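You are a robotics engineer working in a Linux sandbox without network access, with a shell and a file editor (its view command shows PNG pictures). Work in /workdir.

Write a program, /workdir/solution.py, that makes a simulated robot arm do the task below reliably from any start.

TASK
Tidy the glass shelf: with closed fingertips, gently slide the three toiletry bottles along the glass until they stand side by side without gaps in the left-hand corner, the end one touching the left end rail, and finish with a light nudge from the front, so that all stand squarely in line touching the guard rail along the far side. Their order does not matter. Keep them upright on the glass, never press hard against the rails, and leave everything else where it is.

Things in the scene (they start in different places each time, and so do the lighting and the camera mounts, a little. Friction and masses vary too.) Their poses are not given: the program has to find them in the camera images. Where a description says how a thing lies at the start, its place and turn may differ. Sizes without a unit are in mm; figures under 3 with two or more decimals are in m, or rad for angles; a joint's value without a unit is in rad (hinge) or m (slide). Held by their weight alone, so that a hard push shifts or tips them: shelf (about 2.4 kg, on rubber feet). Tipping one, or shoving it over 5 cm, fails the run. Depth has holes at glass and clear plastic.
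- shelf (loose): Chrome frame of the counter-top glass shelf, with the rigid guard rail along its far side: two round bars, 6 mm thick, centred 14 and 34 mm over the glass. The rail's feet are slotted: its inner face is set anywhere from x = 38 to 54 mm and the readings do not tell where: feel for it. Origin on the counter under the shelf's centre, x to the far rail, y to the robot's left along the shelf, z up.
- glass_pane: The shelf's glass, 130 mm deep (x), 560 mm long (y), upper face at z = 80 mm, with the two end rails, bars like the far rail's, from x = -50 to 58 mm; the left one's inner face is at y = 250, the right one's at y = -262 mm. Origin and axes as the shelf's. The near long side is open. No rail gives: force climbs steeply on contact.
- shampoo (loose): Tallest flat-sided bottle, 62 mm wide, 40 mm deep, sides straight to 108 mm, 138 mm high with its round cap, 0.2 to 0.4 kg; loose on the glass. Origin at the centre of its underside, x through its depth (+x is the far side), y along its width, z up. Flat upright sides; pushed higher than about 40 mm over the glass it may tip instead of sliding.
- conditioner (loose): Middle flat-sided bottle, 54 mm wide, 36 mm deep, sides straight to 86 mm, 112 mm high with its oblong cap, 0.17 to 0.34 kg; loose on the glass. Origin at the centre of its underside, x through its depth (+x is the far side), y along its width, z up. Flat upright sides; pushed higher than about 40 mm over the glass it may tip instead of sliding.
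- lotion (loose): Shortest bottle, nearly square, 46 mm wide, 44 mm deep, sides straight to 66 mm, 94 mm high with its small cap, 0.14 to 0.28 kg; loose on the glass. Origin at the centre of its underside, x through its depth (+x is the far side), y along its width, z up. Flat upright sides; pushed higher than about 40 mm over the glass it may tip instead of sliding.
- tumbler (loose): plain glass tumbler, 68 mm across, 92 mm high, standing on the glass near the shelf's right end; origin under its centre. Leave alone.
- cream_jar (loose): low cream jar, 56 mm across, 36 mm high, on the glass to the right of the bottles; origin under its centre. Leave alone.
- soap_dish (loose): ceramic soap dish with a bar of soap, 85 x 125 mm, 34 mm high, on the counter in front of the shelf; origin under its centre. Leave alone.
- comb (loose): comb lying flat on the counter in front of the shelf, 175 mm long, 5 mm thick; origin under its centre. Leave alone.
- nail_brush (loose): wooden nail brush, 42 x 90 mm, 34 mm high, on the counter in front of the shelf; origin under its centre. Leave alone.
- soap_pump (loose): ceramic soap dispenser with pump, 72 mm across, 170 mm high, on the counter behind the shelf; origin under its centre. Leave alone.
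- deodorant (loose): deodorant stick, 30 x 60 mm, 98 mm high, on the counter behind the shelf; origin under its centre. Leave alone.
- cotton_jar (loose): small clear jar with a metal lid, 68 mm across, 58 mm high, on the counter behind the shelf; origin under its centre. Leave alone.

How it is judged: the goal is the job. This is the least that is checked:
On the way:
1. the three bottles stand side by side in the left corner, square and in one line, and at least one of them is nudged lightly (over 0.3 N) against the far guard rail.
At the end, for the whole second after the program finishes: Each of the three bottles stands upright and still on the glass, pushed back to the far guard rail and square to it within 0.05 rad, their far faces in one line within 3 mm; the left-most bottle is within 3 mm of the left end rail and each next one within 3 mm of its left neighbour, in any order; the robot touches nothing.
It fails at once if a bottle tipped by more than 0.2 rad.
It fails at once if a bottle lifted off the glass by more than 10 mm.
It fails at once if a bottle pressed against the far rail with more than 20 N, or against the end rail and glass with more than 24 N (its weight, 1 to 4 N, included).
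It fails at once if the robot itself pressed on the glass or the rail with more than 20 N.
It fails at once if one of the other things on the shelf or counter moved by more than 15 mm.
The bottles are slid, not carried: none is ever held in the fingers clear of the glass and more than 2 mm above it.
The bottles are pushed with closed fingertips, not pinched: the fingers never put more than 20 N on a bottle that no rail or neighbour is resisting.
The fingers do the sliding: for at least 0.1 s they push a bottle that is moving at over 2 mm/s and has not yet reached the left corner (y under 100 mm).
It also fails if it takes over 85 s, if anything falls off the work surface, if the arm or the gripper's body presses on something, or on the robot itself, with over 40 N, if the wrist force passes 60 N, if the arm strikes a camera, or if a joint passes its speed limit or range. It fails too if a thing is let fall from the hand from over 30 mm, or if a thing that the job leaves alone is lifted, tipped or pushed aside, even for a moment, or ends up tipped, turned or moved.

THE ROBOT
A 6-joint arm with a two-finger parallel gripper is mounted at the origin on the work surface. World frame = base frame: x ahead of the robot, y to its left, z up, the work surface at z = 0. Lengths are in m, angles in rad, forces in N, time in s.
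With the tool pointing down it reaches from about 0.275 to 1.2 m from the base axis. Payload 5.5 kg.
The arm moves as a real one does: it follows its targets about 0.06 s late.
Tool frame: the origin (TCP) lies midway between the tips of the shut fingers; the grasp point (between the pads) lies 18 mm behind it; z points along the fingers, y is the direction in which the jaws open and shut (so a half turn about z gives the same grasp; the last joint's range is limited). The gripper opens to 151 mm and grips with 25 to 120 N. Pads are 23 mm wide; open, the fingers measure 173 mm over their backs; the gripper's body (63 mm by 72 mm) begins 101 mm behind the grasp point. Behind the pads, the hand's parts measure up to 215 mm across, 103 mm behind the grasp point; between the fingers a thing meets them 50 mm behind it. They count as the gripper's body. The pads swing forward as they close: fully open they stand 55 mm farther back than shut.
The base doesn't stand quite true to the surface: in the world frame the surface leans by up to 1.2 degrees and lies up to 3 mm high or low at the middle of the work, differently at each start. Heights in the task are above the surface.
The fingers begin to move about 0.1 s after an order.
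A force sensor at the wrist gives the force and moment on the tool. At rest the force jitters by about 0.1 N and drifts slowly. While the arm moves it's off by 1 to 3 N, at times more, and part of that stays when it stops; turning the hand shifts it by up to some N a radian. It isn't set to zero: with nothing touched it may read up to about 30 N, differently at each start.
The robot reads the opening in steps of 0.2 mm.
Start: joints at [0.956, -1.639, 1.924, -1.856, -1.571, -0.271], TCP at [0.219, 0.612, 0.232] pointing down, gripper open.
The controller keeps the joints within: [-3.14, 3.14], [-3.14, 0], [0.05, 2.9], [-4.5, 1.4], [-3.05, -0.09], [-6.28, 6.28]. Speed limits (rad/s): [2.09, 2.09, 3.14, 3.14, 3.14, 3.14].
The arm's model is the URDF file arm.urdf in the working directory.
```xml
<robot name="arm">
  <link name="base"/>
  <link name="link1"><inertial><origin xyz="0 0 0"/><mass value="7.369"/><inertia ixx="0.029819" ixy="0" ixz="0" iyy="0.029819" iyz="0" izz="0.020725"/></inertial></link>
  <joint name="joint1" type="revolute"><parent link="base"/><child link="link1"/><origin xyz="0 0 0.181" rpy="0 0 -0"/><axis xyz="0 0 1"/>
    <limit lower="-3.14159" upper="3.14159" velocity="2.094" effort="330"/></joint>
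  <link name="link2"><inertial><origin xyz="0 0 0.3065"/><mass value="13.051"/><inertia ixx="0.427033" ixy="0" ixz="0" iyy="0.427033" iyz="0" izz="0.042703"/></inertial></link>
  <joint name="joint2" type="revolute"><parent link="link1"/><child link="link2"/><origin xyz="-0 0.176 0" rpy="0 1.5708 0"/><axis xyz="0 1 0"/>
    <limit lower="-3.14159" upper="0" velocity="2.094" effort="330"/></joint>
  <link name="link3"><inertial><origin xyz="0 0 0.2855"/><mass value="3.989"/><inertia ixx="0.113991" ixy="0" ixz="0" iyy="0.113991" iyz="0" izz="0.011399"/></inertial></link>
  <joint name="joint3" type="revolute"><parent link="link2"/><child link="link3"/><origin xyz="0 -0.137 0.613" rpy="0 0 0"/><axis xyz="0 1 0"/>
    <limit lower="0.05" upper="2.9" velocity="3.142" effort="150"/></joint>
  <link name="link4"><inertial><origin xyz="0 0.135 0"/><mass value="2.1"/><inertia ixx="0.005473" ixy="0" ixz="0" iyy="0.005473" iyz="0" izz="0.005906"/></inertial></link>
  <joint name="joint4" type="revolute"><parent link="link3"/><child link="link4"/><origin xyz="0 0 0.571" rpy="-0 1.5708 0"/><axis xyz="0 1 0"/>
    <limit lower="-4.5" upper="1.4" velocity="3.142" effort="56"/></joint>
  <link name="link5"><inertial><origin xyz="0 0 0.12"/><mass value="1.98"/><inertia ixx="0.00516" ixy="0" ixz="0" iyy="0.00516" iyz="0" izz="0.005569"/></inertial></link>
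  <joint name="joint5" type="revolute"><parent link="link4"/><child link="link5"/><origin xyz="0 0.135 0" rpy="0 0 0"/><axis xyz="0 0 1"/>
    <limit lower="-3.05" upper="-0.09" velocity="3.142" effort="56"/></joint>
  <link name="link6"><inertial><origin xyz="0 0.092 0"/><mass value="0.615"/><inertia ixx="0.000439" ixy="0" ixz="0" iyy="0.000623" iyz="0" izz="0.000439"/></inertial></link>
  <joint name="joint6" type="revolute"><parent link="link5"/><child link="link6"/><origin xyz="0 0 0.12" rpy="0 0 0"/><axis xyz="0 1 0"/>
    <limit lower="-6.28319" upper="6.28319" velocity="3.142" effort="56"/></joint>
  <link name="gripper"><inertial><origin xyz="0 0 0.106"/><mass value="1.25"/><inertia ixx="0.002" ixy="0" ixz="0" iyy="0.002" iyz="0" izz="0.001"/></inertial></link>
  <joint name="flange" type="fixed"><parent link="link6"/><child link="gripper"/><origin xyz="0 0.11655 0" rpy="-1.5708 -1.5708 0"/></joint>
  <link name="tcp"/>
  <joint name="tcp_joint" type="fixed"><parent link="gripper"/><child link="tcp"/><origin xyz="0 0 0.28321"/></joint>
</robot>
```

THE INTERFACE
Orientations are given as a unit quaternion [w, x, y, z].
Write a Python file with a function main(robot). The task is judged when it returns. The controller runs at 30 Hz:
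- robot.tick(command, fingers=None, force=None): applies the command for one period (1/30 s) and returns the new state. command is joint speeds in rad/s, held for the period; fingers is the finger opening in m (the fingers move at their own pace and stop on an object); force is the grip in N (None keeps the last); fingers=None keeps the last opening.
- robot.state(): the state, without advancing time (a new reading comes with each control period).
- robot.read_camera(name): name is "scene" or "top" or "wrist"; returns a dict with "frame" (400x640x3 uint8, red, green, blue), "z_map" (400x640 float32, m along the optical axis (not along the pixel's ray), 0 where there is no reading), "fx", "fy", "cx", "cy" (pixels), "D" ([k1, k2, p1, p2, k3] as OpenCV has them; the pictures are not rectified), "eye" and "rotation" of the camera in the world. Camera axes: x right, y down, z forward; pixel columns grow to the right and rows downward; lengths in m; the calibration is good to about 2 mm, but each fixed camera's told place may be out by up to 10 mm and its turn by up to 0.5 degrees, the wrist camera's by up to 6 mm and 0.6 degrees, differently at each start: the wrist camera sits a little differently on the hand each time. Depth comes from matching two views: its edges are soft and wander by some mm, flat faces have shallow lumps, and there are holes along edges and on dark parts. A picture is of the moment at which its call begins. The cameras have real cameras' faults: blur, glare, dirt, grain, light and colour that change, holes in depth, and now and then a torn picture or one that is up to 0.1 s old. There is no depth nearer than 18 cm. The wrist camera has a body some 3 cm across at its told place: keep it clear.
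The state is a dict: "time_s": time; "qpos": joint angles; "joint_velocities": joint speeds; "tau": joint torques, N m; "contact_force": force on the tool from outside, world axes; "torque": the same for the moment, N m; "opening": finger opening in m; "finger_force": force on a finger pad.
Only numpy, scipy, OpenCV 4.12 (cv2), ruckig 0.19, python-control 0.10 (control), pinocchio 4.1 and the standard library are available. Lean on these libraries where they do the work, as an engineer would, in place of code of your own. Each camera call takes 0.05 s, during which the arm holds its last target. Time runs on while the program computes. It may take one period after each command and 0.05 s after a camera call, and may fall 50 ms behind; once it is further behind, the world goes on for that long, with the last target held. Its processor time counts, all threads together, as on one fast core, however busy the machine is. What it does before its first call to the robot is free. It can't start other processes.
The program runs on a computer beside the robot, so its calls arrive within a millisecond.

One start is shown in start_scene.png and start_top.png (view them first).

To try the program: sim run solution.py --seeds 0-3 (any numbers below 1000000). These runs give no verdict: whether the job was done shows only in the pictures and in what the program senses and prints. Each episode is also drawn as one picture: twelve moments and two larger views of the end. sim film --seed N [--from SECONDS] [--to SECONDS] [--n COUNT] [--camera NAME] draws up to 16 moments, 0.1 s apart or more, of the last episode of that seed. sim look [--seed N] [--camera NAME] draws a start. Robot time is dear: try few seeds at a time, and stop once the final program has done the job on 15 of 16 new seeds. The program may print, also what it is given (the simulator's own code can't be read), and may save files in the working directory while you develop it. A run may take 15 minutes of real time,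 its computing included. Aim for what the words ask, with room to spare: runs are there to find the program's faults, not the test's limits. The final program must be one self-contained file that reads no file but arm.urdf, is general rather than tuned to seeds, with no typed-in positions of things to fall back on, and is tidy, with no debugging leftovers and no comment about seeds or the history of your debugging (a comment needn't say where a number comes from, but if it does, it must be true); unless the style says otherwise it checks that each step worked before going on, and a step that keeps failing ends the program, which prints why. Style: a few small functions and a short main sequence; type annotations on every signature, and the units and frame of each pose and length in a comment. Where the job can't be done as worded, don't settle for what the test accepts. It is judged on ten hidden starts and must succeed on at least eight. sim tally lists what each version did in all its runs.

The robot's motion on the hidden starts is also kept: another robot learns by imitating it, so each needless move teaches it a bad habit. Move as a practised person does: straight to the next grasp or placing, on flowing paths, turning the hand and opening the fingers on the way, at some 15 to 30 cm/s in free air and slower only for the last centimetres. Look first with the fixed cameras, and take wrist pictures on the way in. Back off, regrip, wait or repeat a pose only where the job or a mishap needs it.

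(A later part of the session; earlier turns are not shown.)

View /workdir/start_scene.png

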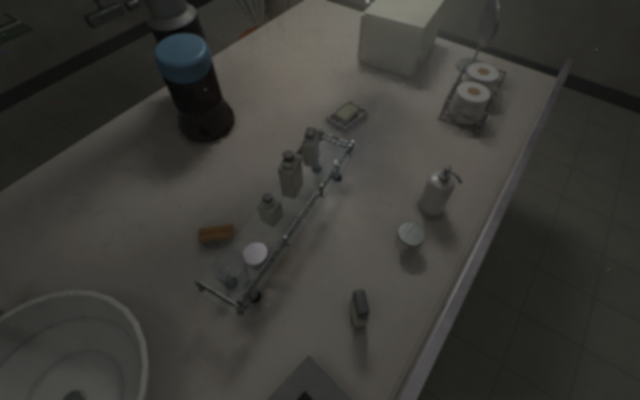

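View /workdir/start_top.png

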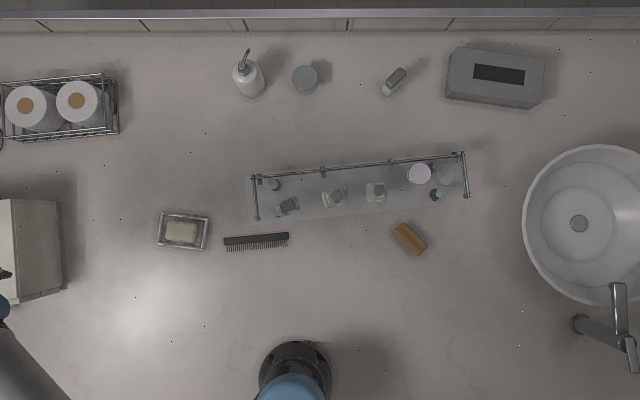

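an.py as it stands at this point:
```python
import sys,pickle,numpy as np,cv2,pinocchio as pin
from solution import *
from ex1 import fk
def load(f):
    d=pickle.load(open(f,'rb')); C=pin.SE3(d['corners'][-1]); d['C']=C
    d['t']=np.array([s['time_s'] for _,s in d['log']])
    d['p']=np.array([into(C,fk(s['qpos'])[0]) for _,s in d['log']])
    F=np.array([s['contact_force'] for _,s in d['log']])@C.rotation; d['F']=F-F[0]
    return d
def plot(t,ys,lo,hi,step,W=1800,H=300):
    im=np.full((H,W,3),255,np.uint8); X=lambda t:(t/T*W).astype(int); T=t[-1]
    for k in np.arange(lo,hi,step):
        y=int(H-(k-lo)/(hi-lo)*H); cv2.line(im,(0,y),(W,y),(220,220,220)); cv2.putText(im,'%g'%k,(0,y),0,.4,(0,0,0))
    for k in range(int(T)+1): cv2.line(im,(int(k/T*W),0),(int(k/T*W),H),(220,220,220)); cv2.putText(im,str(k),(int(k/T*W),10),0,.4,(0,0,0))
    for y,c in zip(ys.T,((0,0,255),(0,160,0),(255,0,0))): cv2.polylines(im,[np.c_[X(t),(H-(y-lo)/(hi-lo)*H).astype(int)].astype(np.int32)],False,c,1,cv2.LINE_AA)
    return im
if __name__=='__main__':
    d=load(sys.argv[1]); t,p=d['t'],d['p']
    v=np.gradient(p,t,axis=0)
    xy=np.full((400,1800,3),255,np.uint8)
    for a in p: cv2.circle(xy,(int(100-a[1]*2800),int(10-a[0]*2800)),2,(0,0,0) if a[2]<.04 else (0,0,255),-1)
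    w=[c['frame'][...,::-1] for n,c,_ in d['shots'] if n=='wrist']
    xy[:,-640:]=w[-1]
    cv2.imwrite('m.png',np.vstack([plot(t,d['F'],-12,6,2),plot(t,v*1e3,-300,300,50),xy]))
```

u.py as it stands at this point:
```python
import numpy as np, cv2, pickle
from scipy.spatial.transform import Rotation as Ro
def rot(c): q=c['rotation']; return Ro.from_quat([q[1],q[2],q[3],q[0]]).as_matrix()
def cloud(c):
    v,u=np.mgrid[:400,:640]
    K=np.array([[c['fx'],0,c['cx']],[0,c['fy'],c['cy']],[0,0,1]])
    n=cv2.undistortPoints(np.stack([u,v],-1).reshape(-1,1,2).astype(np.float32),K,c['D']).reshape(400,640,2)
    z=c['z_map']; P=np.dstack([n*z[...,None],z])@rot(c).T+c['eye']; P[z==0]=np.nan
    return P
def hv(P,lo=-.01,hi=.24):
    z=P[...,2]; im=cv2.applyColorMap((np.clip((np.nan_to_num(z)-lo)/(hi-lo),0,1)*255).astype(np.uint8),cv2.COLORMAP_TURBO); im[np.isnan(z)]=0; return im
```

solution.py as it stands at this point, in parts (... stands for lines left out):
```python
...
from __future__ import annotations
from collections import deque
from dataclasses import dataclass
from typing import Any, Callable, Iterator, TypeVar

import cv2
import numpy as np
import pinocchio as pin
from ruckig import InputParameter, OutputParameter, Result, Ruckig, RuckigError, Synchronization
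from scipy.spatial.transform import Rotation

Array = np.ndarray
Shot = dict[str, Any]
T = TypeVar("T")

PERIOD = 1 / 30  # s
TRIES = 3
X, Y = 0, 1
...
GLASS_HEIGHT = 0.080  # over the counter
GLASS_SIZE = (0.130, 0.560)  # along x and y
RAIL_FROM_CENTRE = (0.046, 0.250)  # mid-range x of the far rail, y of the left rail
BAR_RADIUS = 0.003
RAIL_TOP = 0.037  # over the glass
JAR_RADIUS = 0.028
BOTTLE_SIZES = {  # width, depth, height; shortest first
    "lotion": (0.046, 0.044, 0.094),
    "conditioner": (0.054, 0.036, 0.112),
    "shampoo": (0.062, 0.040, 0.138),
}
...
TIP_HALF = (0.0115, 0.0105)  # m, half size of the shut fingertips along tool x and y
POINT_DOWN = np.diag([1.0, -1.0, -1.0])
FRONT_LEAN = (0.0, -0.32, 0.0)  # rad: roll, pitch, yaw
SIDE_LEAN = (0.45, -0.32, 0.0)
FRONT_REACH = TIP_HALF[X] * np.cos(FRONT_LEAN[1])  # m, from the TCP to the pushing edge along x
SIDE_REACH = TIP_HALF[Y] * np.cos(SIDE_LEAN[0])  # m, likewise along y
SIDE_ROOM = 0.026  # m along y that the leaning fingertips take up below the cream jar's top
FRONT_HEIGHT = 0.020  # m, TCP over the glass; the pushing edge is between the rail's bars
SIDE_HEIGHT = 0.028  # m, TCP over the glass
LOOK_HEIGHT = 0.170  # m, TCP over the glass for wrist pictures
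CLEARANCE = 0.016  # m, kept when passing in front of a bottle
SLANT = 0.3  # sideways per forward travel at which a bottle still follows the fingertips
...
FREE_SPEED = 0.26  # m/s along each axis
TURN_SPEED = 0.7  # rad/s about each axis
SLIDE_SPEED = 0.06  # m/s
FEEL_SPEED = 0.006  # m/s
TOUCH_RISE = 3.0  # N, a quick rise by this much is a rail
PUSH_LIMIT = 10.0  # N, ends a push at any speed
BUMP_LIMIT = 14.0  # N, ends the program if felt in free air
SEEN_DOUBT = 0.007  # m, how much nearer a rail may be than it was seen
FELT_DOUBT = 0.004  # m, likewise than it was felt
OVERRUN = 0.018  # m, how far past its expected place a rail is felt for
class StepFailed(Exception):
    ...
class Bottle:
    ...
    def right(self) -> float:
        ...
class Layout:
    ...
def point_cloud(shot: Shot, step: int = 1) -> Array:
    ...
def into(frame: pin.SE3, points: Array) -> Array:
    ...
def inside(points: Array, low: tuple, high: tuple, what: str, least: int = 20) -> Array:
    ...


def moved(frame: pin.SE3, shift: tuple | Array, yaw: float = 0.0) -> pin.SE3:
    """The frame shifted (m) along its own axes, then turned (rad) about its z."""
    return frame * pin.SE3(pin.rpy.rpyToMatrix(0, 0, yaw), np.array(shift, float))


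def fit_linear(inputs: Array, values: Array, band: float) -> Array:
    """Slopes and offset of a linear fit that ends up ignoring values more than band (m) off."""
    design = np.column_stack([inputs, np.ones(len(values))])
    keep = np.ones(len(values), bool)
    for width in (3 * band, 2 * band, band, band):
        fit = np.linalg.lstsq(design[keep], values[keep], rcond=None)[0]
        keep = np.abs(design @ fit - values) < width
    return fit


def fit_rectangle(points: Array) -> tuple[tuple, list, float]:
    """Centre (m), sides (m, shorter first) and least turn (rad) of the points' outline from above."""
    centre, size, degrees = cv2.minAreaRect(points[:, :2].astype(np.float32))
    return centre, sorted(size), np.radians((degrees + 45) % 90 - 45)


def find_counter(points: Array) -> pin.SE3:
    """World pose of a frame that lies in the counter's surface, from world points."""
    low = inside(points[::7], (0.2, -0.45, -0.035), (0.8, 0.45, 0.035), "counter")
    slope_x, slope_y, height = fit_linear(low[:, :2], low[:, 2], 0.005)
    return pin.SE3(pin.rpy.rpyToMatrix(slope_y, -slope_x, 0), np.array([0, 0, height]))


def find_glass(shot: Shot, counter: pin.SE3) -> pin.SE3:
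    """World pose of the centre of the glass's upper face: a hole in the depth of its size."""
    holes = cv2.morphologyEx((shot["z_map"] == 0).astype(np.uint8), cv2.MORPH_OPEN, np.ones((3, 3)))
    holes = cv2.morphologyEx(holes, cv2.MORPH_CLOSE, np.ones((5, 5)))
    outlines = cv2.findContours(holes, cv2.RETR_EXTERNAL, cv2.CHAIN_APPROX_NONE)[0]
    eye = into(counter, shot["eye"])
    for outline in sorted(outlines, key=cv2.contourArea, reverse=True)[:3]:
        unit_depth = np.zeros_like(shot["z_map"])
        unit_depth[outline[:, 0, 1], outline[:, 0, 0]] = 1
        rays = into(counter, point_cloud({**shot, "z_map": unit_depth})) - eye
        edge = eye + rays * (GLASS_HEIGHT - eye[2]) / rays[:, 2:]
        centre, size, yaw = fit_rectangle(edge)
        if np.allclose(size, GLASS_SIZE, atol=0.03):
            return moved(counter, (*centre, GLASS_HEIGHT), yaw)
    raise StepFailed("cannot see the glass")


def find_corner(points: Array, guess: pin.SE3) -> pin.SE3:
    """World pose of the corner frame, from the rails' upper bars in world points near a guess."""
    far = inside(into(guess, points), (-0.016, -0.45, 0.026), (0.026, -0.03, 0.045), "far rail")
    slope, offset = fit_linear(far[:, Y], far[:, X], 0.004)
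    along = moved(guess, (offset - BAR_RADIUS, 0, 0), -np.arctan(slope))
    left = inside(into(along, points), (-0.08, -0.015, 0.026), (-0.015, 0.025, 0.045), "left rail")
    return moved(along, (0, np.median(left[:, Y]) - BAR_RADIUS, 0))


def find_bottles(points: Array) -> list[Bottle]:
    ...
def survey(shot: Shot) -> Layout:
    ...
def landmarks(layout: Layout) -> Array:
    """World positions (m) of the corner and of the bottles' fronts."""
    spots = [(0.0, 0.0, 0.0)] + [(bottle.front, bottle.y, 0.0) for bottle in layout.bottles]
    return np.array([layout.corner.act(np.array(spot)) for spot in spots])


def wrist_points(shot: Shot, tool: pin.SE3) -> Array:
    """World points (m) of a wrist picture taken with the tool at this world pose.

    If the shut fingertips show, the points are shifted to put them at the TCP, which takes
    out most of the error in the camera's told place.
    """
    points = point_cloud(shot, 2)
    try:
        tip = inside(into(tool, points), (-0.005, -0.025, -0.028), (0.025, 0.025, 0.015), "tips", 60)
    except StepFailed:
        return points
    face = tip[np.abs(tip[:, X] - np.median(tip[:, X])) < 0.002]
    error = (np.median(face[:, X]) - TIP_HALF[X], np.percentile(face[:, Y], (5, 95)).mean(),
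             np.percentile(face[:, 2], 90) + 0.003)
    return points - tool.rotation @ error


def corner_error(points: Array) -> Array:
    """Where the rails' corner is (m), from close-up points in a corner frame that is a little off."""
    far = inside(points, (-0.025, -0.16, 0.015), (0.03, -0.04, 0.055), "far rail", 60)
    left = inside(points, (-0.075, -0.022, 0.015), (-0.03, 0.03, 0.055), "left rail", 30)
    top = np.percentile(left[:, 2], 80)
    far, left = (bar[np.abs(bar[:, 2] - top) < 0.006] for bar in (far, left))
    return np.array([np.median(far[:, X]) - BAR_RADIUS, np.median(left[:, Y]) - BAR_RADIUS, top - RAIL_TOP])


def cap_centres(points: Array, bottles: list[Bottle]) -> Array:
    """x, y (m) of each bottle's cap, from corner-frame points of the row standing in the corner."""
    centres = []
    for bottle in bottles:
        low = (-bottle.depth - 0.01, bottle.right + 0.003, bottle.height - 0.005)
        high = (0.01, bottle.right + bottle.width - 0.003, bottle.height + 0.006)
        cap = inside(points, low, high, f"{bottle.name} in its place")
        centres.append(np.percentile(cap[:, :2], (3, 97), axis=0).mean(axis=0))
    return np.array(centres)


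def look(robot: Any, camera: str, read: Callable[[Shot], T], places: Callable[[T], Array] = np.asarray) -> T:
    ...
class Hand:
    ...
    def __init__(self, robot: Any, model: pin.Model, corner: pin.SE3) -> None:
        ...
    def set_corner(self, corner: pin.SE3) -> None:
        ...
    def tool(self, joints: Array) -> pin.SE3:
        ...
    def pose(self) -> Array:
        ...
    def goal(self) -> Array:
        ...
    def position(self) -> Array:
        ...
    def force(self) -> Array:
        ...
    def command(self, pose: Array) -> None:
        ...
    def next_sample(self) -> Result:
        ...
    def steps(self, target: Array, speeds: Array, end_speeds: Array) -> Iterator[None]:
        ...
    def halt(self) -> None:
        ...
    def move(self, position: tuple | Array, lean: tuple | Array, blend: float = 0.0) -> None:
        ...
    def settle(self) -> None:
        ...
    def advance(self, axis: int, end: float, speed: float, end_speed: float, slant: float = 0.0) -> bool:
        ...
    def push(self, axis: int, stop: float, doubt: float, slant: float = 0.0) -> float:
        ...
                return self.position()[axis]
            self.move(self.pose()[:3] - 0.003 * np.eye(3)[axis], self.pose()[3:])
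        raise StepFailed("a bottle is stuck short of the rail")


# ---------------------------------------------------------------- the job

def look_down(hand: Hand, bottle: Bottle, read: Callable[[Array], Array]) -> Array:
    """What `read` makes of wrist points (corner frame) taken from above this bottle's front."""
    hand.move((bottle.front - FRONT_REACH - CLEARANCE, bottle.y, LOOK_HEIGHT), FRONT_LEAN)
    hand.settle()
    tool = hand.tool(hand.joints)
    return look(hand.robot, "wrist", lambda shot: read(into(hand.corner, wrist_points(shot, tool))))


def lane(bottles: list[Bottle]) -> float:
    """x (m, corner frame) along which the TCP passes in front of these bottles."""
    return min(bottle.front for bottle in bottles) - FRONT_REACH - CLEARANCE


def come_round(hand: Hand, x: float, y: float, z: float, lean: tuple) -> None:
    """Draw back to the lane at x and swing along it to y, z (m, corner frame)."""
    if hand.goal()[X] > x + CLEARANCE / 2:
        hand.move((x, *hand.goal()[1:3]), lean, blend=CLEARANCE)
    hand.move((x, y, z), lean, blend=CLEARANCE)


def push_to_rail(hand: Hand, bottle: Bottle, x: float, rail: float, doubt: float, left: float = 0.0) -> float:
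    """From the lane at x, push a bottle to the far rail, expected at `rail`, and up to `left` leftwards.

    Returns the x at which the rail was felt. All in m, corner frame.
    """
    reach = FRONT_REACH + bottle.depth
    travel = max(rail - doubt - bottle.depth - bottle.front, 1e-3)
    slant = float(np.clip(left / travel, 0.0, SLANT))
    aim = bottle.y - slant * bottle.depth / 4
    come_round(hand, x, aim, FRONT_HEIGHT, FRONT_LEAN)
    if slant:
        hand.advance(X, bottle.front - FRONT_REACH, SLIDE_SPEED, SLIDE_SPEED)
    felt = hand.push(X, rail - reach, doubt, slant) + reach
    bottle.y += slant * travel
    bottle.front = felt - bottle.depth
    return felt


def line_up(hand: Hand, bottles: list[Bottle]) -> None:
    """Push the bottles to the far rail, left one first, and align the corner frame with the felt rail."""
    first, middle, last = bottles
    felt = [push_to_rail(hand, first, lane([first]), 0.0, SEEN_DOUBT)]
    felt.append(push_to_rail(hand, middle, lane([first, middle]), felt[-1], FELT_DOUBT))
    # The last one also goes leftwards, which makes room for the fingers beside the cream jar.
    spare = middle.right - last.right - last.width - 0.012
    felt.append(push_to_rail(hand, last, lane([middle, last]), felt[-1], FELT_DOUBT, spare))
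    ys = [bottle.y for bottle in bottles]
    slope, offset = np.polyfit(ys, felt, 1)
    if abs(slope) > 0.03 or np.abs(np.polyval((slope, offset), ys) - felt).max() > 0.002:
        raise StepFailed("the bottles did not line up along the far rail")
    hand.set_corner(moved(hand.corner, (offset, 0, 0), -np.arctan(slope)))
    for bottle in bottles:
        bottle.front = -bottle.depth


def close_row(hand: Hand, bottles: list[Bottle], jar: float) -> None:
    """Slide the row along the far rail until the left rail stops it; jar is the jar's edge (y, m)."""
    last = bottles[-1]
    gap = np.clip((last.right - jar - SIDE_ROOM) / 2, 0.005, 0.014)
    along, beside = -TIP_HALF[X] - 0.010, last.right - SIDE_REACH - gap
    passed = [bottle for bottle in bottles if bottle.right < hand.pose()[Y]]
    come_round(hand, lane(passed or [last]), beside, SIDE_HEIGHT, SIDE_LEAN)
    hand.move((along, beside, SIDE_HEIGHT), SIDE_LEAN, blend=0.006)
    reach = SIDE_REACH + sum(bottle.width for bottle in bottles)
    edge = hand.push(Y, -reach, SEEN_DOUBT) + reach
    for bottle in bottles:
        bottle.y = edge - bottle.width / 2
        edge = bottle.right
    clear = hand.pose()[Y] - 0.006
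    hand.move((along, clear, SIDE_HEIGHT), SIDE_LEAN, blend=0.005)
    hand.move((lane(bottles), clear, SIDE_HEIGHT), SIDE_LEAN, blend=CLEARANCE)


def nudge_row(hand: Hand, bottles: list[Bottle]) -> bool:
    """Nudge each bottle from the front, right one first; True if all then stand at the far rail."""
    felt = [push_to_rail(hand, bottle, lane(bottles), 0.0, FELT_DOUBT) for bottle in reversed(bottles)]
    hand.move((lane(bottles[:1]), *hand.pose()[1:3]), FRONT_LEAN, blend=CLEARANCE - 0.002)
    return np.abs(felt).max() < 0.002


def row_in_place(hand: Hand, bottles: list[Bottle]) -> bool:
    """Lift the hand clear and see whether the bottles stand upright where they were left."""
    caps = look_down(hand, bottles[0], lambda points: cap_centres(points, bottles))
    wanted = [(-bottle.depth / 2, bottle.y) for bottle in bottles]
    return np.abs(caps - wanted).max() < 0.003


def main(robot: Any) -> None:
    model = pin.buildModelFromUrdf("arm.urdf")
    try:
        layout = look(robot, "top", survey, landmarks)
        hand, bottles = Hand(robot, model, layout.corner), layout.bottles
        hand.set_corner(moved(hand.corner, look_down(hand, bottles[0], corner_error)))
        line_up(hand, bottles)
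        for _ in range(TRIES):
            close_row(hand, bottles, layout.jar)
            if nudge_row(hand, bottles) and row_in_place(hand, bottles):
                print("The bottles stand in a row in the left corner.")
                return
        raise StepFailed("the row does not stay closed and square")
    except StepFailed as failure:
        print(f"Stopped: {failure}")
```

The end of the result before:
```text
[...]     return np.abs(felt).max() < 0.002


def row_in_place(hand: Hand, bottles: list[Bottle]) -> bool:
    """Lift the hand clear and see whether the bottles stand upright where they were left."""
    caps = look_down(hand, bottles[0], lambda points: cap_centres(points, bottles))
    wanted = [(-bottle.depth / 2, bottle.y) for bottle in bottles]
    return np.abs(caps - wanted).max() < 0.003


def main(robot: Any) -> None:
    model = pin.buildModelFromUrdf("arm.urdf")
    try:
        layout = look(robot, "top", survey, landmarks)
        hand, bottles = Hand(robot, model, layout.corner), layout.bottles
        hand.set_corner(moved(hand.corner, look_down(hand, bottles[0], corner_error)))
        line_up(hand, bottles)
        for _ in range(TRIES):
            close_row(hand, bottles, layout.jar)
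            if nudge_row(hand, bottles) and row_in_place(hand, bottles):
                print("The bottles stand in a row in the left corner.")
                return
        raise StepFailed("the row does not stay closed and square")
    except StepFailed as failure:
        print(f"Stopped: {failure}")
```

```bash
cd /workdir; python3 - <<'E'
s=open('solution.py').read()
a=s.index('def look_down'); b=s.index('def row_in_place')
s=s[:a]+'''def lane(bottles: list[Bottle]) -> float:
    """x (m, corner frame) along which the TCP passes in front of these bottles."""
    return min(bottle.front for bottle in bottles) - FRONT_REACH - CLEARANCE


def look_down(hand: Hand, bottle: Bottle, read: Callable[[Array], Array]) -> Array:
    """What `read` makes of wrist points (m, corner frame) taken from above this bottle's front."""
    hand.move((lane([bottle]), bottle.y, LOOK_HEIGHT), FRONT_LEAN)
    hand.settle()
    tool = hand.tool(hand.joints)
    return look(hand.robot, "wrist", lambda shot: read(into(hand.corner, wrist_points(shot, tool))))


def come_round(hand: Hand, bottles: list[Bottle], y: float, z: float, lean: tuple) -> None:
    """Draw back and swing round in front of the bottles on the way to y, z (m, corner frame)."""
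    low, high = sorted((y, hand.pose()[Y]))
    x = lane([bottle for bottle in bottles if low - 0.04 < bottle.y < high + 0.04])
    if hand.goal()[X] > x + CLEARANCE / 2:
        hand.move((x, *hand.goal()[1:3]), lean, blend=CLEARANCE)
    hand.move((x, y, z), lean, blend=CLEARANCE)


def push_to_rail(hand: Hand, bottles: list[Bottle], bottle: Bottle, rail: float, doubt: float,
                 left: float = 0.0) -> float:
    """Push one of the bottles to the far rail, expected at x = rail, and up to `left` leftwards.

    Returns the x at which the rail was felt. All in m, corner frame.
    """
    reach = FRONT_REACH + bottle.depth
    travel = rail - doubt - bottle.depth - bottle.front
    slant = float(np.clip(left / travel, 0.0, SLANT)) if travel > 0.01 else 0.0
    come_round(hand, bottles, bottle.y - slant * bottle.depth / 4, FRONT_HEIGHT, FRONT_LEAN)
    if slant:
        hand.advance(X, bottle.front - FRONT_REACH, SLIDE_SPEED, SLIDE_SPEED)
    felt = hand.push(X, rail - reach, doubt, slant) + reach
    bottle.y += slant * travel
    bottle.front = felt - bottle.depth
    return felt


def line_up(hand: Hand, bottles: list[Bottle]) -> bool:
    """Push the bottles to the far rail, left one first; True if they stop in one line.

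    The corner frame is then aligned with that line.
    """
    first, middle, last = bottles
    felt = [push_to_rail(hand, bottles, first, 0.0, SEEN_DOUBT)]
    felt.append(push_to_rail(hand, bottles, middle, felt[-1], FELT_DOUBT))
    # The last one also goes leftwards, which makes room for the fingers beside the cream jar.
    spare = middle.right - last.right - last.width - 0.012
    felt.append(push_to_rail(hand, bottles, last, felt[-1], FELT_DOUBT, spare))
    ys = np.array([bottle.y for bottle in bottles])
    slope, offset = np.polyfit(ys, felt, 1)
    if abs(slope) > 0.03 or np.abs(slope * ys + offset - felt).max() > 0.001:
        return False
    hand.set_corner(moved(hand.corner, (offset, 0, 0), -np.arctan(slope)))
    for bottle in bottles:
        bottle.front = -bottle.depth
    return True


def close_row(hand: Hand, bottles: list[Bottle], jar: float) -> None:
    """Slide the row along the far rail to the left rail; the jar's edge is at y = jar (m, corner frame)."""
    last = bottles[-1]
    gap = np.clip((last.right - jar - SIDE_ROOM) / 2, 0.005, 0.014)
    along, beside = -TIP_HALF[X] - 0.010, last.right - SIDE_REACH - gap  # m, TCP x and y
    come_round(hand, bottles, beside, SIDE_HEIGHT, SIDE_LEAN)
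    hand.move((along, beside, SIDE_HEIGHT), SIDE_LEAN, blend=0.006)
    reach = SIDE_REACH + sum(bottle.width for bottle in bottles)
    edge = hand.push(Y, -reach, SEEN_DOUBT) + reach
    for bottle in bottles:
        bottle.y = edge - bottle.width / 2
        edge = bottle.right
    clear = hand.pose()[Y] - 0.006
    hand.move((along, clear, SIDE_HEIGHT), SIDE_LEAN, blend=0.005)
    hand.move((lane([last]), clear, SIDE_HEIGHT), SIDE_LEAN, blend=CLEARANCE)


def nudge_row(hand: Hand, bottles: list[Bottle]) -> bool:
    """Nudge each bottle from the front, right one first; True if all then stand at the far rail."""
    felt = [push_to_rail(hand, bottles, bottle, 0.0, FELT_DOUBT) for bottle in reversed(bottles)]
    hand.move((lane(bottles[:1]), *hand.pose()[1:3]), FRONT_LEAN, blend=CLEARANCE - 0.002)
    return np.abs(felt).max() < 0.0015


'''+s[b:]
s=s.replace('''        line_up(hand, bottles)
''','''        if not any(line_up(hand, bottles) for _ in range(TRIES)):
            raise StepFailed("the bottles do not line up along the far rail")
''')
s=s.replace("def main(robot: Any) -> None:\n",'def main(robot: Any) -> None:\n    """Survey the shelf, line the bottles up on the far rail, close the row and nudge it."""\n')
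s=s.replace('''    face = tip[np.abs(tip[:, X] - np.median(tip[:, X])) < 0.002]
''','''    face = tip[np.abs(tip[:, X] - np.median(tip[:, X])) < 0.002]  # the last tenth of it is 3 mm long
''')
open('solution.py','w').write(s)
E
python3 mock.py | tail -3; cat solution.py wrap.py > dev.py && sim run dev.py --seeds 100-107 | grep -v drawn
```

```text
0.7 0 0.18 v 0.29 j1 t18.5 rad 0.475 [-0.68 -1.95  1.92 -2.55 -1.57 -0.98] [ 0.96 -1.4   2.4  -1.86 -1.03 -0.13] 23
0.7 0.1 -0.18 v 0.36 j1 t18.4 rad 0.501 [-0.57 -1.78  1.92 -2.62 -1.71 -0.44] [ 0.96 -1.39  2.38 -1.86 -1.03  0.43] 23
0.7 0.1 0.18 v 0.32 j1 t18.1 rad 0.504 [-0.55 -1.87  1.92 -2.56 -1.58 -0.84] [ 0.96 -1.44  2.38 -1.86 -1.03  0.04] 22
seed 100: ran (26.63 s, 0.15 s of it while the program computed)
  peaks (forces smoothed over 0.04 s; joint_speed as a share of its limit): {'wrist_N': 8.92, 'joint_speed': 0.45}
  printed:
    The bottles stand in a row in the left corner.
    logs/0.44210.pkl 7 x+1.6 x-0.0 x+0.0 y+2.3 x-0.0 x-0.0 x+0.0 [[-1.1, -1.3], [-0.9, -1.3], [-2.4, -1.5]]
seed 101: ran (25.55 s, 0.2 s of it while the program computed)
  peaks (forces smoothed over 0.04 s; joint_speed as a share of its limit): {'wrist_N': 8.25, 'joint_speed': 0.53}
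  printed:
    The bottles stand in a row in the left corner.
    logs/0.38823.pkl 7 x+0.6 x+0.2 x+0.3 y-0.0 x+0.0 x+0.0 x+0.0 [[-0.6, -0.2], [-0.1, -0.2], [0.5, 0.3]]
seed 102: ran (24.81 s, 0.12 s of it while the program computed)
  peaks (forces smoothed over 0.04 s; joint_speed as a share of its limit): {'wrist_N': 9.05, 'joint_speed': 0.46}
  printed:
    The bottles stand in a row in the left corner.
    logs/0.41063.pkl 7 x+0.3 x-0.4 x-0.5 y+1.6 x-0.0 x-0.0 x+0.0 [[-0.4, -1.2], [-1.0, -0.6], [0.4, 0.3]]
seed 103: ran (29.42 s, 0.17 s of it while the program computed)
  peaks (forces smoothed over 0.04 s; joint_speed as a share of its limit): {'wrist_N': 7.11, 'joint_speed': 0.38}
  printed:
    Stopped: the bottles do not line up along the far rail
    logs/0.40770.pkl 5 x+0.8 x+2.8 x+3.1 x+0.8 x+2.8 x+2.9 x+0.8 x+2.8
seed 104: ran (26.23 s, 0.05 s of it while the program computed)
  peaks (forces smoothed over 0.04 s; joint_speed as a share of its limit): {'wrist_N': 8.49, 'joint_speed': 0.32}
  printed:
    The bottles stand in a row in the left corner.
    logs/0.44502.pkl 7 x+0.6 x-0.5 x-0.4 y+2.3 x-0.0 x-0.0 x-0.0 [[-1.0, -0.8], [-2.0, -0.7], [-1.2, -0.8]]
seed 105: ran (25.85 s, 0.1 s of it while the program computed)
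  peaks (forces smoothed over 0.04 s; joint_speed as a share of its limit): {'wrist_N': 7.82, 'joint_speed': 0.51}
  printed:
    The bottles stand in a row in the left corner.
    logs/0.42011.pkl 7 x+0.6 x+0.6 x+0.4 y+2.3 x-0.0 x-0.0 x-0.0 [[-0.7, -0.4], [0.3, 0.1], [0.5, -0.3]]
seed 106: ran (25.98 s, 0.23 s of it while the program computed)
  peaks (forces smoothed over 0.04 s; joint_speed as a share of its limit): {'wrist_N': 7.8, 'joint_speed': 0.32}
  printed:
    The bottles stand in a row in the left corner.
    logs/0.39028.pkl 7 x+0.5 x+0.5 x+0.7 y+1.0 x-0.0 x-0.0 x-0.0 [[-0.6, -0.2], [-1.6, -0.2], [-0.7, 0.5]]
seed 107: ran (24.85 s, 0.07 s of it while the program computed)
  peaks (forces smoothed over 0.04 s; joint_speed as a share of its limit): {'wrist_N': 7.24, 'joint_speed': 0.41}
  printed:
    The bottles stand in a row in the left corner.
    logs/0.41089.pkl 7 x-0.7 x+0.1 x+0.2 y+0.1 x-0.0 x-0.0 x+0.0 [[0.0, -0.0], [1.2, -0.4], [1.9, 2.5]]
8 run
```

```bash
cd /workdir; cat > a3.py <<'E'
from an import *
import u
d=load('logs/0.40770.pkl'); print([n for n,_,_ in d['shots']])
ims=[]
for n,s,_ in d['shots'][:2]:
    P=point_cloud(s); G=find_glass(s,find_counter(P)); L=survey(s)
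    print(pin.rpy.matrixToRpy(G.rotation),pin.rpy.matrixToRpy(L.corner.rotation),G.actInv(L.corner).translation)
    Q=inside(into(G,P),(-.09,-.3,-.0),(.09,.3,.16),''); Q=Q[np.argsort(Q[:,2])]
    im=np.zeros((360,1280,3),np.uint8)
    col=cv2.applyColorMap((np.clip((Q[:,2])/.06,0,1)*255).astype(np.uint8)[:,None],cv2.COLORMAP_TURBO)[:,0]
    for p,c in zip(Q,col): cv2.circle(im,(int(640-p[1]*2e3),int(180-p[0]*2e3)),1,c.tolist(),-1)
    ims.append(im)
ims.append(np.hstack([cv2.resize(u.hv(u.cloud(s))[50:250,160:480],None,fx=2,fy=2,interpolation=0),u.hv(u.cloud(load('logs/0.41089.pkl')['shots'][-2][1]))]))
cv2.imwrite('m.png',np.vstack(ims))
E
python3 a3.py
```

View /workdir/m.png

```text
['top', 'top', 'wrist', 'wrist', 'wrist']
[ 0.00838922 -0.01256226  0.10505344] [ 0.00878064 -0.01229186  0.07355782] [6.05945825e-02 2.48301167e-01 8.23993651e-18]
[ 0.0080154  -0.01255279  0.10499855] [ 0.00820463 -0.01242994  0.08985004] [ 5.76858636e-02  2.49656942e-01 -5.63785130e-18]
```

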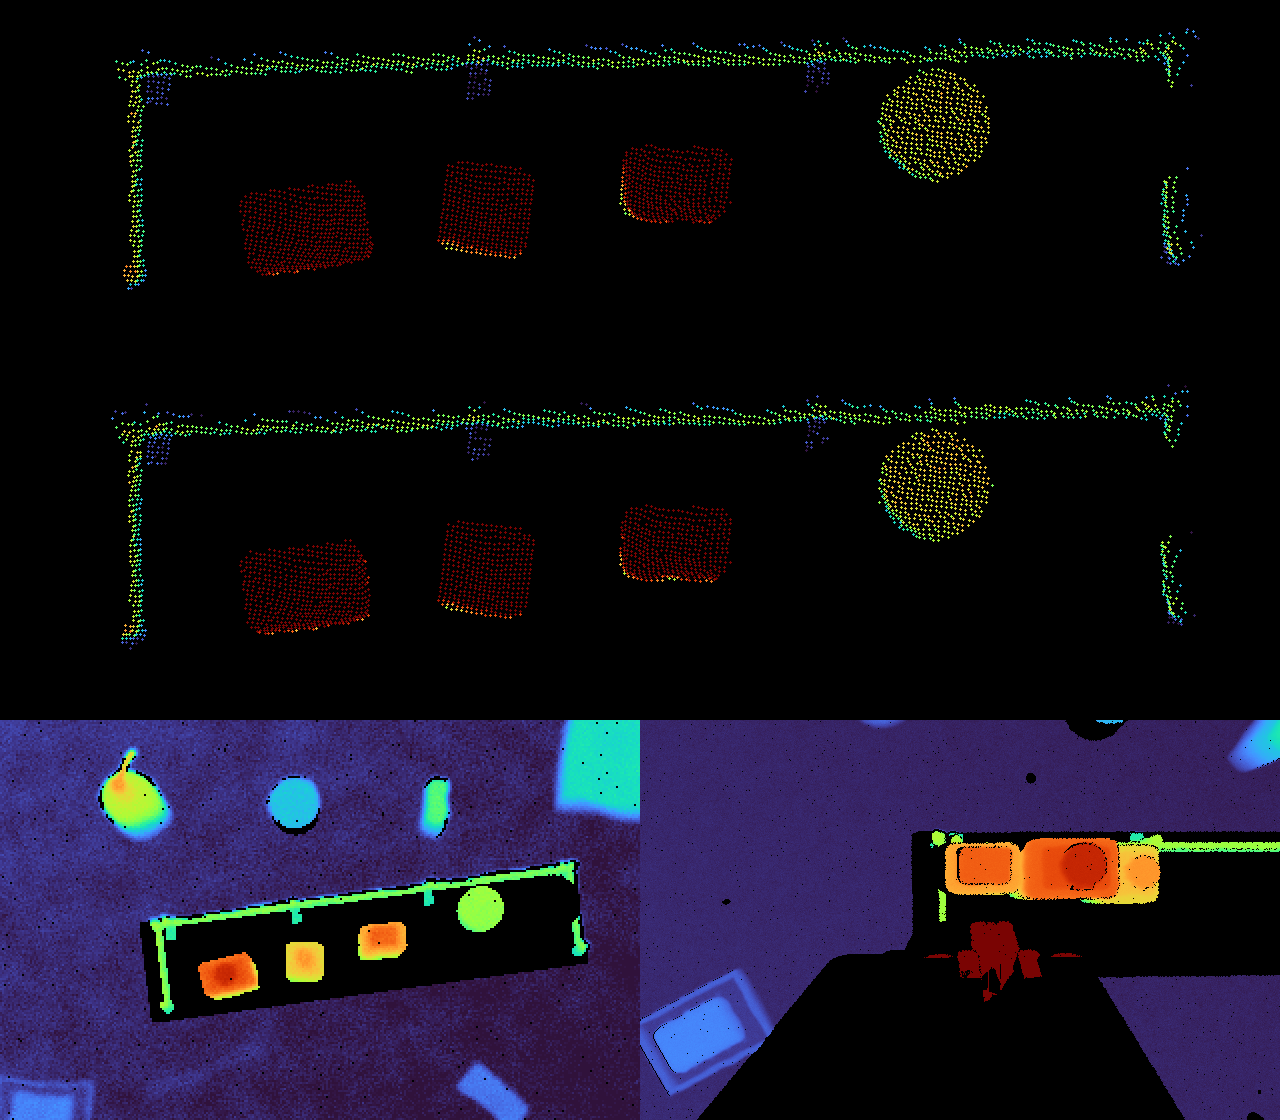

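```bash
cd /workdir; python3 - <<'E'
s=open('solution.py').read()
def rep(a,b):
    global s
    assert s.count(a)==1,a
    s=s.replace(a,b)
a=s.index('def fit_linear'); b=s.index('def fit_rectangle')
s=s[:a]+s[b:]
rep('''    slope_x, slope_y, height = fit_linear(low[:, :2], low[:, 2], 0.005)
''','''    design = np.column_stack([low[:, :2], np.ones(len(low))])
    keep = np.ones(len(low), bool)
    for band in (0.015, 0.010, 0.005, 0.005):  # m, off the plane
        plane = np.linalg.lstsq(design[keep], low[keep, 2], rcond=None)[0]
        keep = np.abs(design @ plane - low[:, 2]) < band
    slope_x, slope_y, height = plane
''')
rep('''    far = inside(into(guess, points), (-0.016, -0.45, 0.026), (0.026, -0.03, 0.045), "far rail")
    slope, offset = fit_linear(far[:, Y], far[:, X], 0.004)
''','''    far = inside(into(guess, points), (-0.018, -0.48, 0.024), (0.028, -0.02, 0.045), "far rail")
    far = far[(far[:, Y] > -0.35) | (far[:, Y] < -0.44)]  # the cream jar may stand close to the rest
    slope, offset = siegelslopes(far[:, X], far[:, Y])
''')
rep("import Rotation\n","import Rotation\nfrom scipy.stats import siegelslopes\n")
rep("[(0.0, 0.0, 0.0)] + [","[(0.0, 0.0, 0.0), (0.0, -0.4, 0.0)] + [")
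rep("of the corner and of the bottles' fronts","of two points on the far rail and of the bottles' fronts")
rep("np.percentile(cap[:, :2], (3, 97), axis=0).mean(axis=0)","np.median(cap[:, :2], axis=0)")
open('solution.py','w').write(s)
E
cat > a4.py <<'E'
from an import *
import glob,time
for f in sorted(glob.glob('logs/*')):
    d=load(f); C=d['C']; o=[]
    for n,s,_ in d['shots']:
        if n=='top':
            t=time.time();L=survey(s);t=time.time()-t; o.append(round(pin.rpy.matrixToRpy(C.rotation.T@L.corner.rotation)[2],4))
    B=L.bottles; p=d['p']; e=p[(p[:,0]>-.03)][:,1].max()+SIDE_REACH+.162 if (p[:,0]>-.03).any() else None
    r=[]
    if e is not None:
        for b in B: b.y=e-b.width/2; e=b.right
        for n,s,st in d['shots'][-3:-1]:
            pp,R=fk(st['qpos']); c=cap_centres(into(C,wrist_points(s,pin.SE3(R,pp))),B)
            r.append(np.round((c-[(-b.depth/2,b.y) for b in B])*1e3,1).ravel().tolist())
    print(f[5:12],'%.2f'%t,np.array(o),*r)
import solution as S
fr=S.fit_rectangle; sz=[]
def g(p):
    r=fr(p); sz.append((*r[1],p[:,2].max(),len(p))); return r
S.fit_rectangle=g
shots=[pickle.load(open(f,'rb')) for f in glob.glob('tops/*')]+[s for f in glob.glob('logs/*') for n,s,_ in pickle.load(open(f,'rb'))['shots'] if n=='top']
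for s in shots: S.survey(s)
a=np.array(sz).reshape(-1,4,4); np.set_printoptions(suppress=True,precision=4); print(a.min(0),a.max(0),sep='\n')
E
python3 a4.py
```

```text
0.38823 0.10 [-0.0023 -0.002 ] [-0.7, -0.2, 0.4, -0.3, 0.4, 0.8] [-0.9, -1.2, 0.2, 0.8, -0.4, 1.0]
0.39028 0.09 [-0.0123 -0.0094] [-0.1, -0.6, -1.1, 0.1, -0.1, 0.6] [0.1, -0.3, 0.1, 0.5, 0.0, 0.8]
0.39928 0.09 [0.0019 0.001 ] [-0.6, -0.8, -0.2, -1.0, -0.8, -0.4] [-0.6, -0.8, -1.2, -0.9, -0.8, 0.9]
0.40770 0.16 [0.0316 0.0355]
0.40855 0.17 [-0.0009 -0.0004] [-0.1, -0.9, -0.9, -0.2, -0.7, -0.1] [-0.1, -0.9, -0.9, -0.1, -0.7, -0.1]
0.41063 0.17 [0.0063 0.0058] [0.3, -1.2, 0.1, -0.4, -0.2, 1.0] [0.3, -1.2, 0.1, -0.3, -0.2, 0.7]
0.41089 0.18 [-0.001   0.0013] [-0.0, -0.1, 1.2, -0.3, 1.3, 0.0] [0.9, -0.1, 0.9, -0.4, 1.1, 0.4]
0.41586 0.17 [-0.0126 -0.0127] [-0.9, -0.1, 0.2, -0.5, 0.2, 0.9] [-0.8, -0.1, 0.3, -0.0, 0.3, 0.8]
0.42011 0.16 [-0.0011 -0.0013] [-0.2, -0.4, 0.2, 0.4, 0.5, 0.8] [-0.3, -0.3, 0.0, 0.5, 0.3, 0.5]
0.42035 0.19 [0.0023 0.0023] [-1.1, -0.1, -1.2, 0.7, -0.1, 1.7] [-0.9, -0.1, 0.1, 0.4, 0.1, 2.1]
Traceback (most recent call last):
  File "/workdir/a4.py", line 13, in <module>
    pp,R=fk(st['qpos']); c=cap_centres(into(C,wrist_points(s,pin.SE3(R,pp))),B)
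                           ~~~~~~~~~~~^^^^^^^^^^^^^^^^^^^^^^^^^^^^^^^^^^^^^^^^^
  File "/workdir/solution.py", line 249, in cap_centres
    cap = inside(points, low, high, f"{bottle.name} in its place")
  File "/workdir/solution.py", line 124, in inside
    raise StepFailed(f"cannot see the {what}")
solution.StepFailed: cannot see the lotion in its place
```

```bash
cd /workdir; sed -i 's/    if e is not None:/    if e is not None and "42123" not in f:/' a4.py; python3 a4.py | tail -12; cat solution.py wrap.py > dev.py && sim run dev.py --seeds 103 | grep -v drawn; python3 an.py logs/0.40770.pkl
```

View /workdir/m.png

```text
0.42035 0.16 [0.0023 0.0023] [-1.1, -0.1, -1.2, 0.7, -0.1, 1.7] [-0.9, -0.1, 0.1, 0.4, 0.1, 2.1]
0.42123 0.15 [0.0026]
0.44210 0.15 [0.0003 0.0002] [-1.2, -1.2, -1.5, -1.2, -1.8, -1.0] [-0.0, -1.2, -0.3, -1.2, -1.9, -0.6]
0.44502 0.15 [0.004  0.0071] [-0.8, -2.0, -1.6, -0.5, -1.2, -0.1] [-0.6, -1.0, -1.5, -0.7, -0.9, -1.0]
[[  0.1246   0.5557   0.08   533.    ]
 [  0.0411   0.0435   0.0954 308.    ]
 [  0.0326   0.0509   0.1155 338.    ]
 [  0.0386   0.0587   0.1399 450.    ]]
[[  0.1585   0.5695   0.08   756.    ]
 [  0.045    0.0483   0.1002 358.    ]
 [  0.0385   0.0555   0.1212 409.    ]
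 [  0.0438   0.0649   0.1445 598.    ]]
seed 103: ran (25.62 s)
  peaks (forces smoothed over 0.04 s; joint_speed as a share of its limit): {'wrist_N': 8.41, 'joint_speed': 0.38}
  printed:
    The bottles stand in a row in the left corner.
    logs/0.40770.pkl 7 x+1.5 x-0.1 x-0.1 y+0.7 x-0.0 x-0.0 x-0.0 [[-0.7, -0.6], [-0.9, -0.3], [-0.9, 0.8]]
1 run
```

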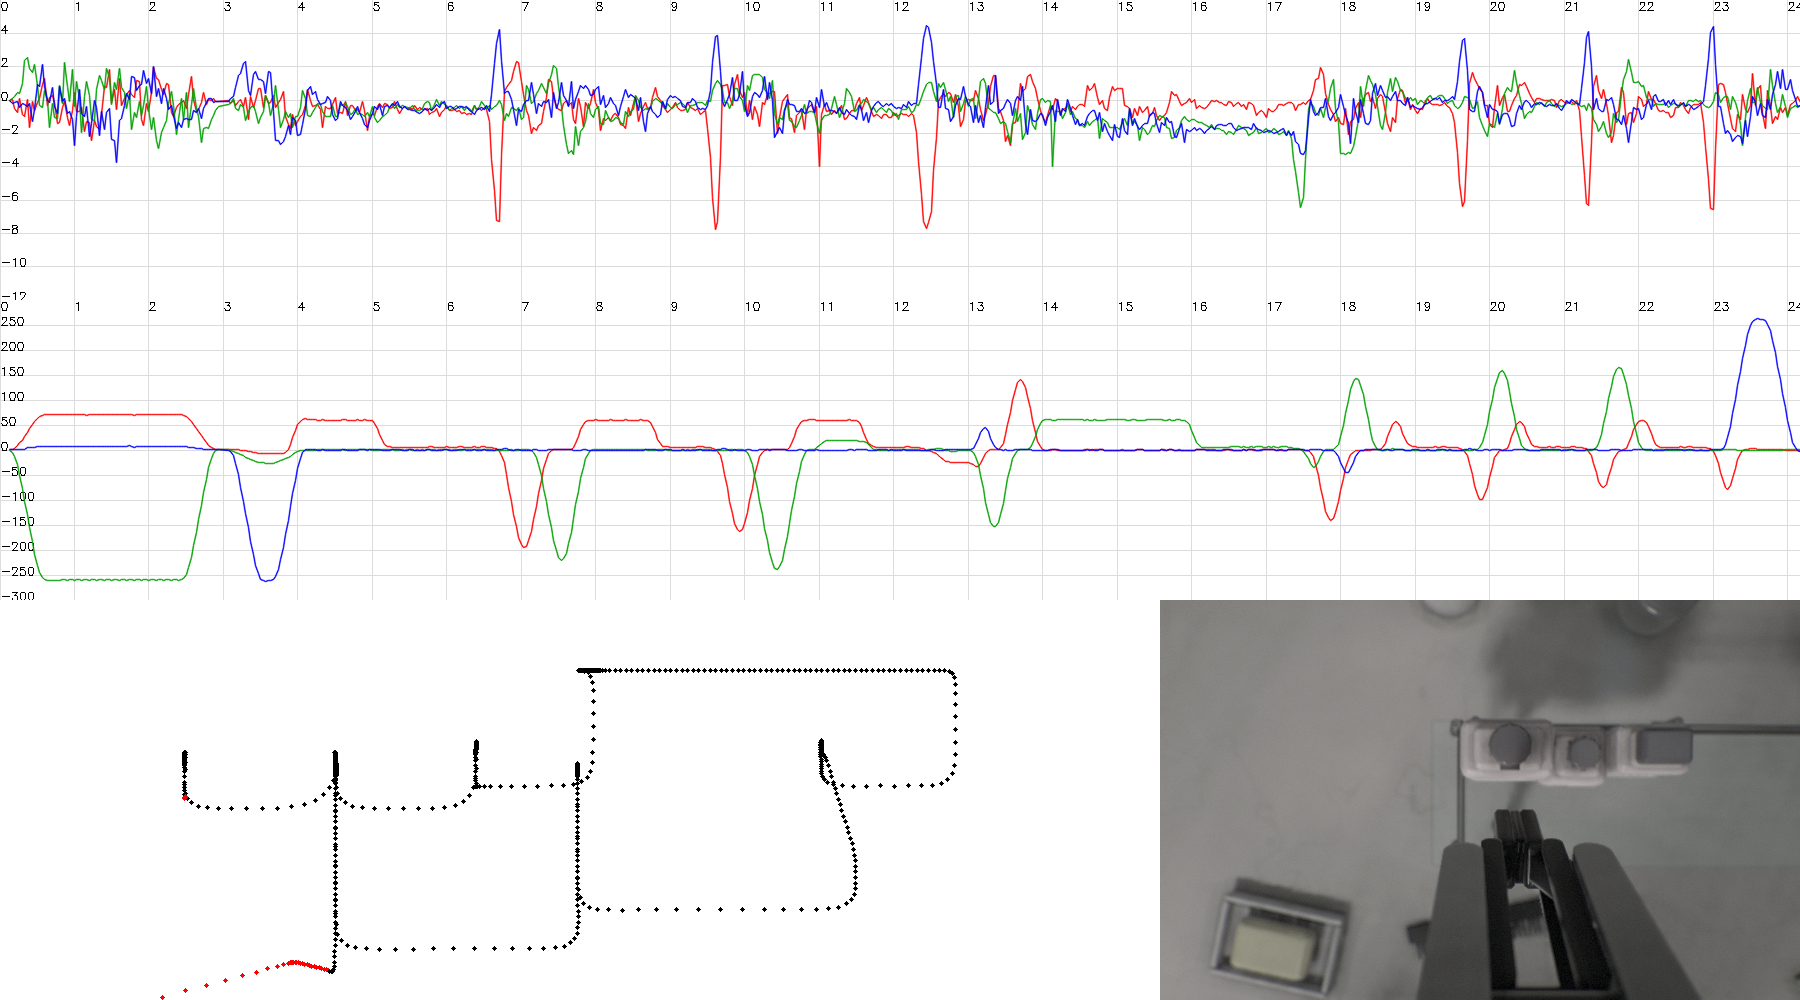

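```bash
cd /workdir; python3 - <<'E'
s=open('solution.py').read()
def rep(a,b):
    global s
    assert s.count(a)==1,a
    s=s.replace(a,b)
rep('''        if np.allclose(size, GLASS_SIZE, atol=0.03):
            return moved(counter, (*centre, GLASS_HEIGHT), yaw)
    raise StepFailed("cannot see the glass")
''','''        if np.allclose(size, GLASS_SIZE, atol=0.07):
            return counter * fit_glass(edge, moved(pin.SE3.Identity(), (*centre, GLASS_HEIGHT), yaw))
    raise StepFailed("cannot see the glass")
''')
rep('''def find_glass(''','''def fit_glass(edge: Array, guess: pin.SE3) -> pin.SE3:
    """The glass's pose from its near and left edges, which no other hole in the depth joins.

    The outline's points (m), the guess and the result are all in the counter's frame.
    """
    near = inside(into(guess, edge), (-0.13, -0.2, -0.01), (-0.01, 0.2, 0.01), "glass's near edge")
    slope, offset = siegelslopes(near[:, X], near[:, Y])
    along = moved(guess, (offset + GLASS_SIZE[X] / 2, 0, 0), -np.arctan(slope))
    left = inside(into(along, edge), (-0.055, 0.22, -0.01), (0.035, 0.34, 0.01), "glass's left edge")
    return moved(along, (0, np.median(left[:, Y]) - GLASS_SIZE[Y] / 2, 0))


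def find_glass(''')
rep("(-0.025, -0.16, 0.015), (0.03, -0.04, 0.055)","(-0.028, -0.16, 0.015), (0.034, -0.04, 0.055)")
rep("(-0.075, -0.022, 0.015), (-0.03, 0.03, 0.055)","(-0.075, -0.028, 0.015), (-0.03, 0.034, 0.055)")
rep("(-0.018, -0.48, 0.024), (0.028, -0.02, 0.045)","(-0.014, -0.48, 0.024), (0.022, -0.02, 0.045)")
rep("(caps - wanted).max() < 0.003","(caps - wanted).max() < 0.004")
rep("# the cream jar may stand close to the rest","# leave out the cream jar's stretch")
open('solution.py','w').write(s)
E
cat > a5.py <<'E'
from an import *
import glob
shots=[pickle.load(open(f,'rb')) for f in glob.glob('tops/*')]+[s for f in glob.glob('logs/*') for n,s,_ in pickle.load(open(f,'rb'))['shots'] if n=='top']
o=[]
for s in shots:
    L=survey(s); G=find_glass(s,find_counter(point_cloud(s))); T=G.actInv(L.corner); o.append([*T.translation[:2],pin.rpy.matrixToRpy(T.rotation)[2]])
o=np.array(o); print(len(o),o.min(0),o.max(0),o.std(0))
for f in sorted(glob.glob('logs/*')):
    d=load(f); C=pin.SE3(d['corners'][0]); n,s,st=[x for x in d['shots'] if x[0]=='wrist'][0]; p,R=fk(st['qpos'])
    P=wrist_points(s,pin.SE3(R,p)); e=corner_error(into(C,P)); T=moved(C,e)
    worst=0
    for sh in [(a,b,c) for a in(-.02,.02) for b in(-.02,.02) for c in(-.012,.012)]:
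        worst=max(worst,abs(corner_error(into(moved(T,sh),P))+sh).max())
    G=find_glass(d['shots'][0][1],find_counter(point_cloud(d['shots'][0][1])))
    print(f,np.round(e*1e3,1),'worst %.1f'%(worst*1e3),'glass yaw err %.4f'%pin.rpy.matrixToRpy(d['C'].rotation.T@G.rotation)[2])
E
python3 a5.py
```

```text
41 [ 0.03774823  0.25064326 -0.00826444] [0.05188176 0.26392905 0.00552508] [0.00360023 0.00318664 0.0030536 ]
logs/0.38823.pkl [-1.2  2.6  4.8] worst 4.7 glass yaw err -0.0034
logs/0.39028.pkl [ 0.3  6.1 -1.3] worst 0.4 glass yaw err -0.0078
logs/0.39928.pkl [-1.7  7.4 -6.4] worst 1.1 glass yaw err 0.0009
logs/0.40770.pkl [ -3.1 -15.5  -1.3] worst 0.3 glass yaw err 0.0013
logs/0.40855.pkl [ -8.6  -3.6 -11.5] worst 0.5 glass yaw err -0.0015
logs/0.41063.pkl [ -6.8  -7.  -11.2] worst 5.0 glass yaw err 0.0052
logs/0.41089.pkl [ 1.9 11.8  4.3] worst 1.3 glass yaw err -0.0047
logs/0.41586.pkl [4.3 1.5 4.8] worst 0.6 glass yaw err -0.0084
logs/0.42011.pkl [-14.  -15.6  -1.8] worst 2.0 glass yaw err 0.0056
logs/0.42035.pkl [  4.7 -14.2  -4.2] worst 4.9 glass yaw err 0.0021
logs/0.42123.pkl [-7.9 -1.4 -3.6] worst 1.2 glass yaw err 0.0038
logs/0.44210.pkl [ 0.2 11.9  1.9] worst 0.7 glass yaw err -0.0011
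logs/0.44502.pkl [10.  -5.6  4.7] worst 4.6 glass yaw err 0.0056
```

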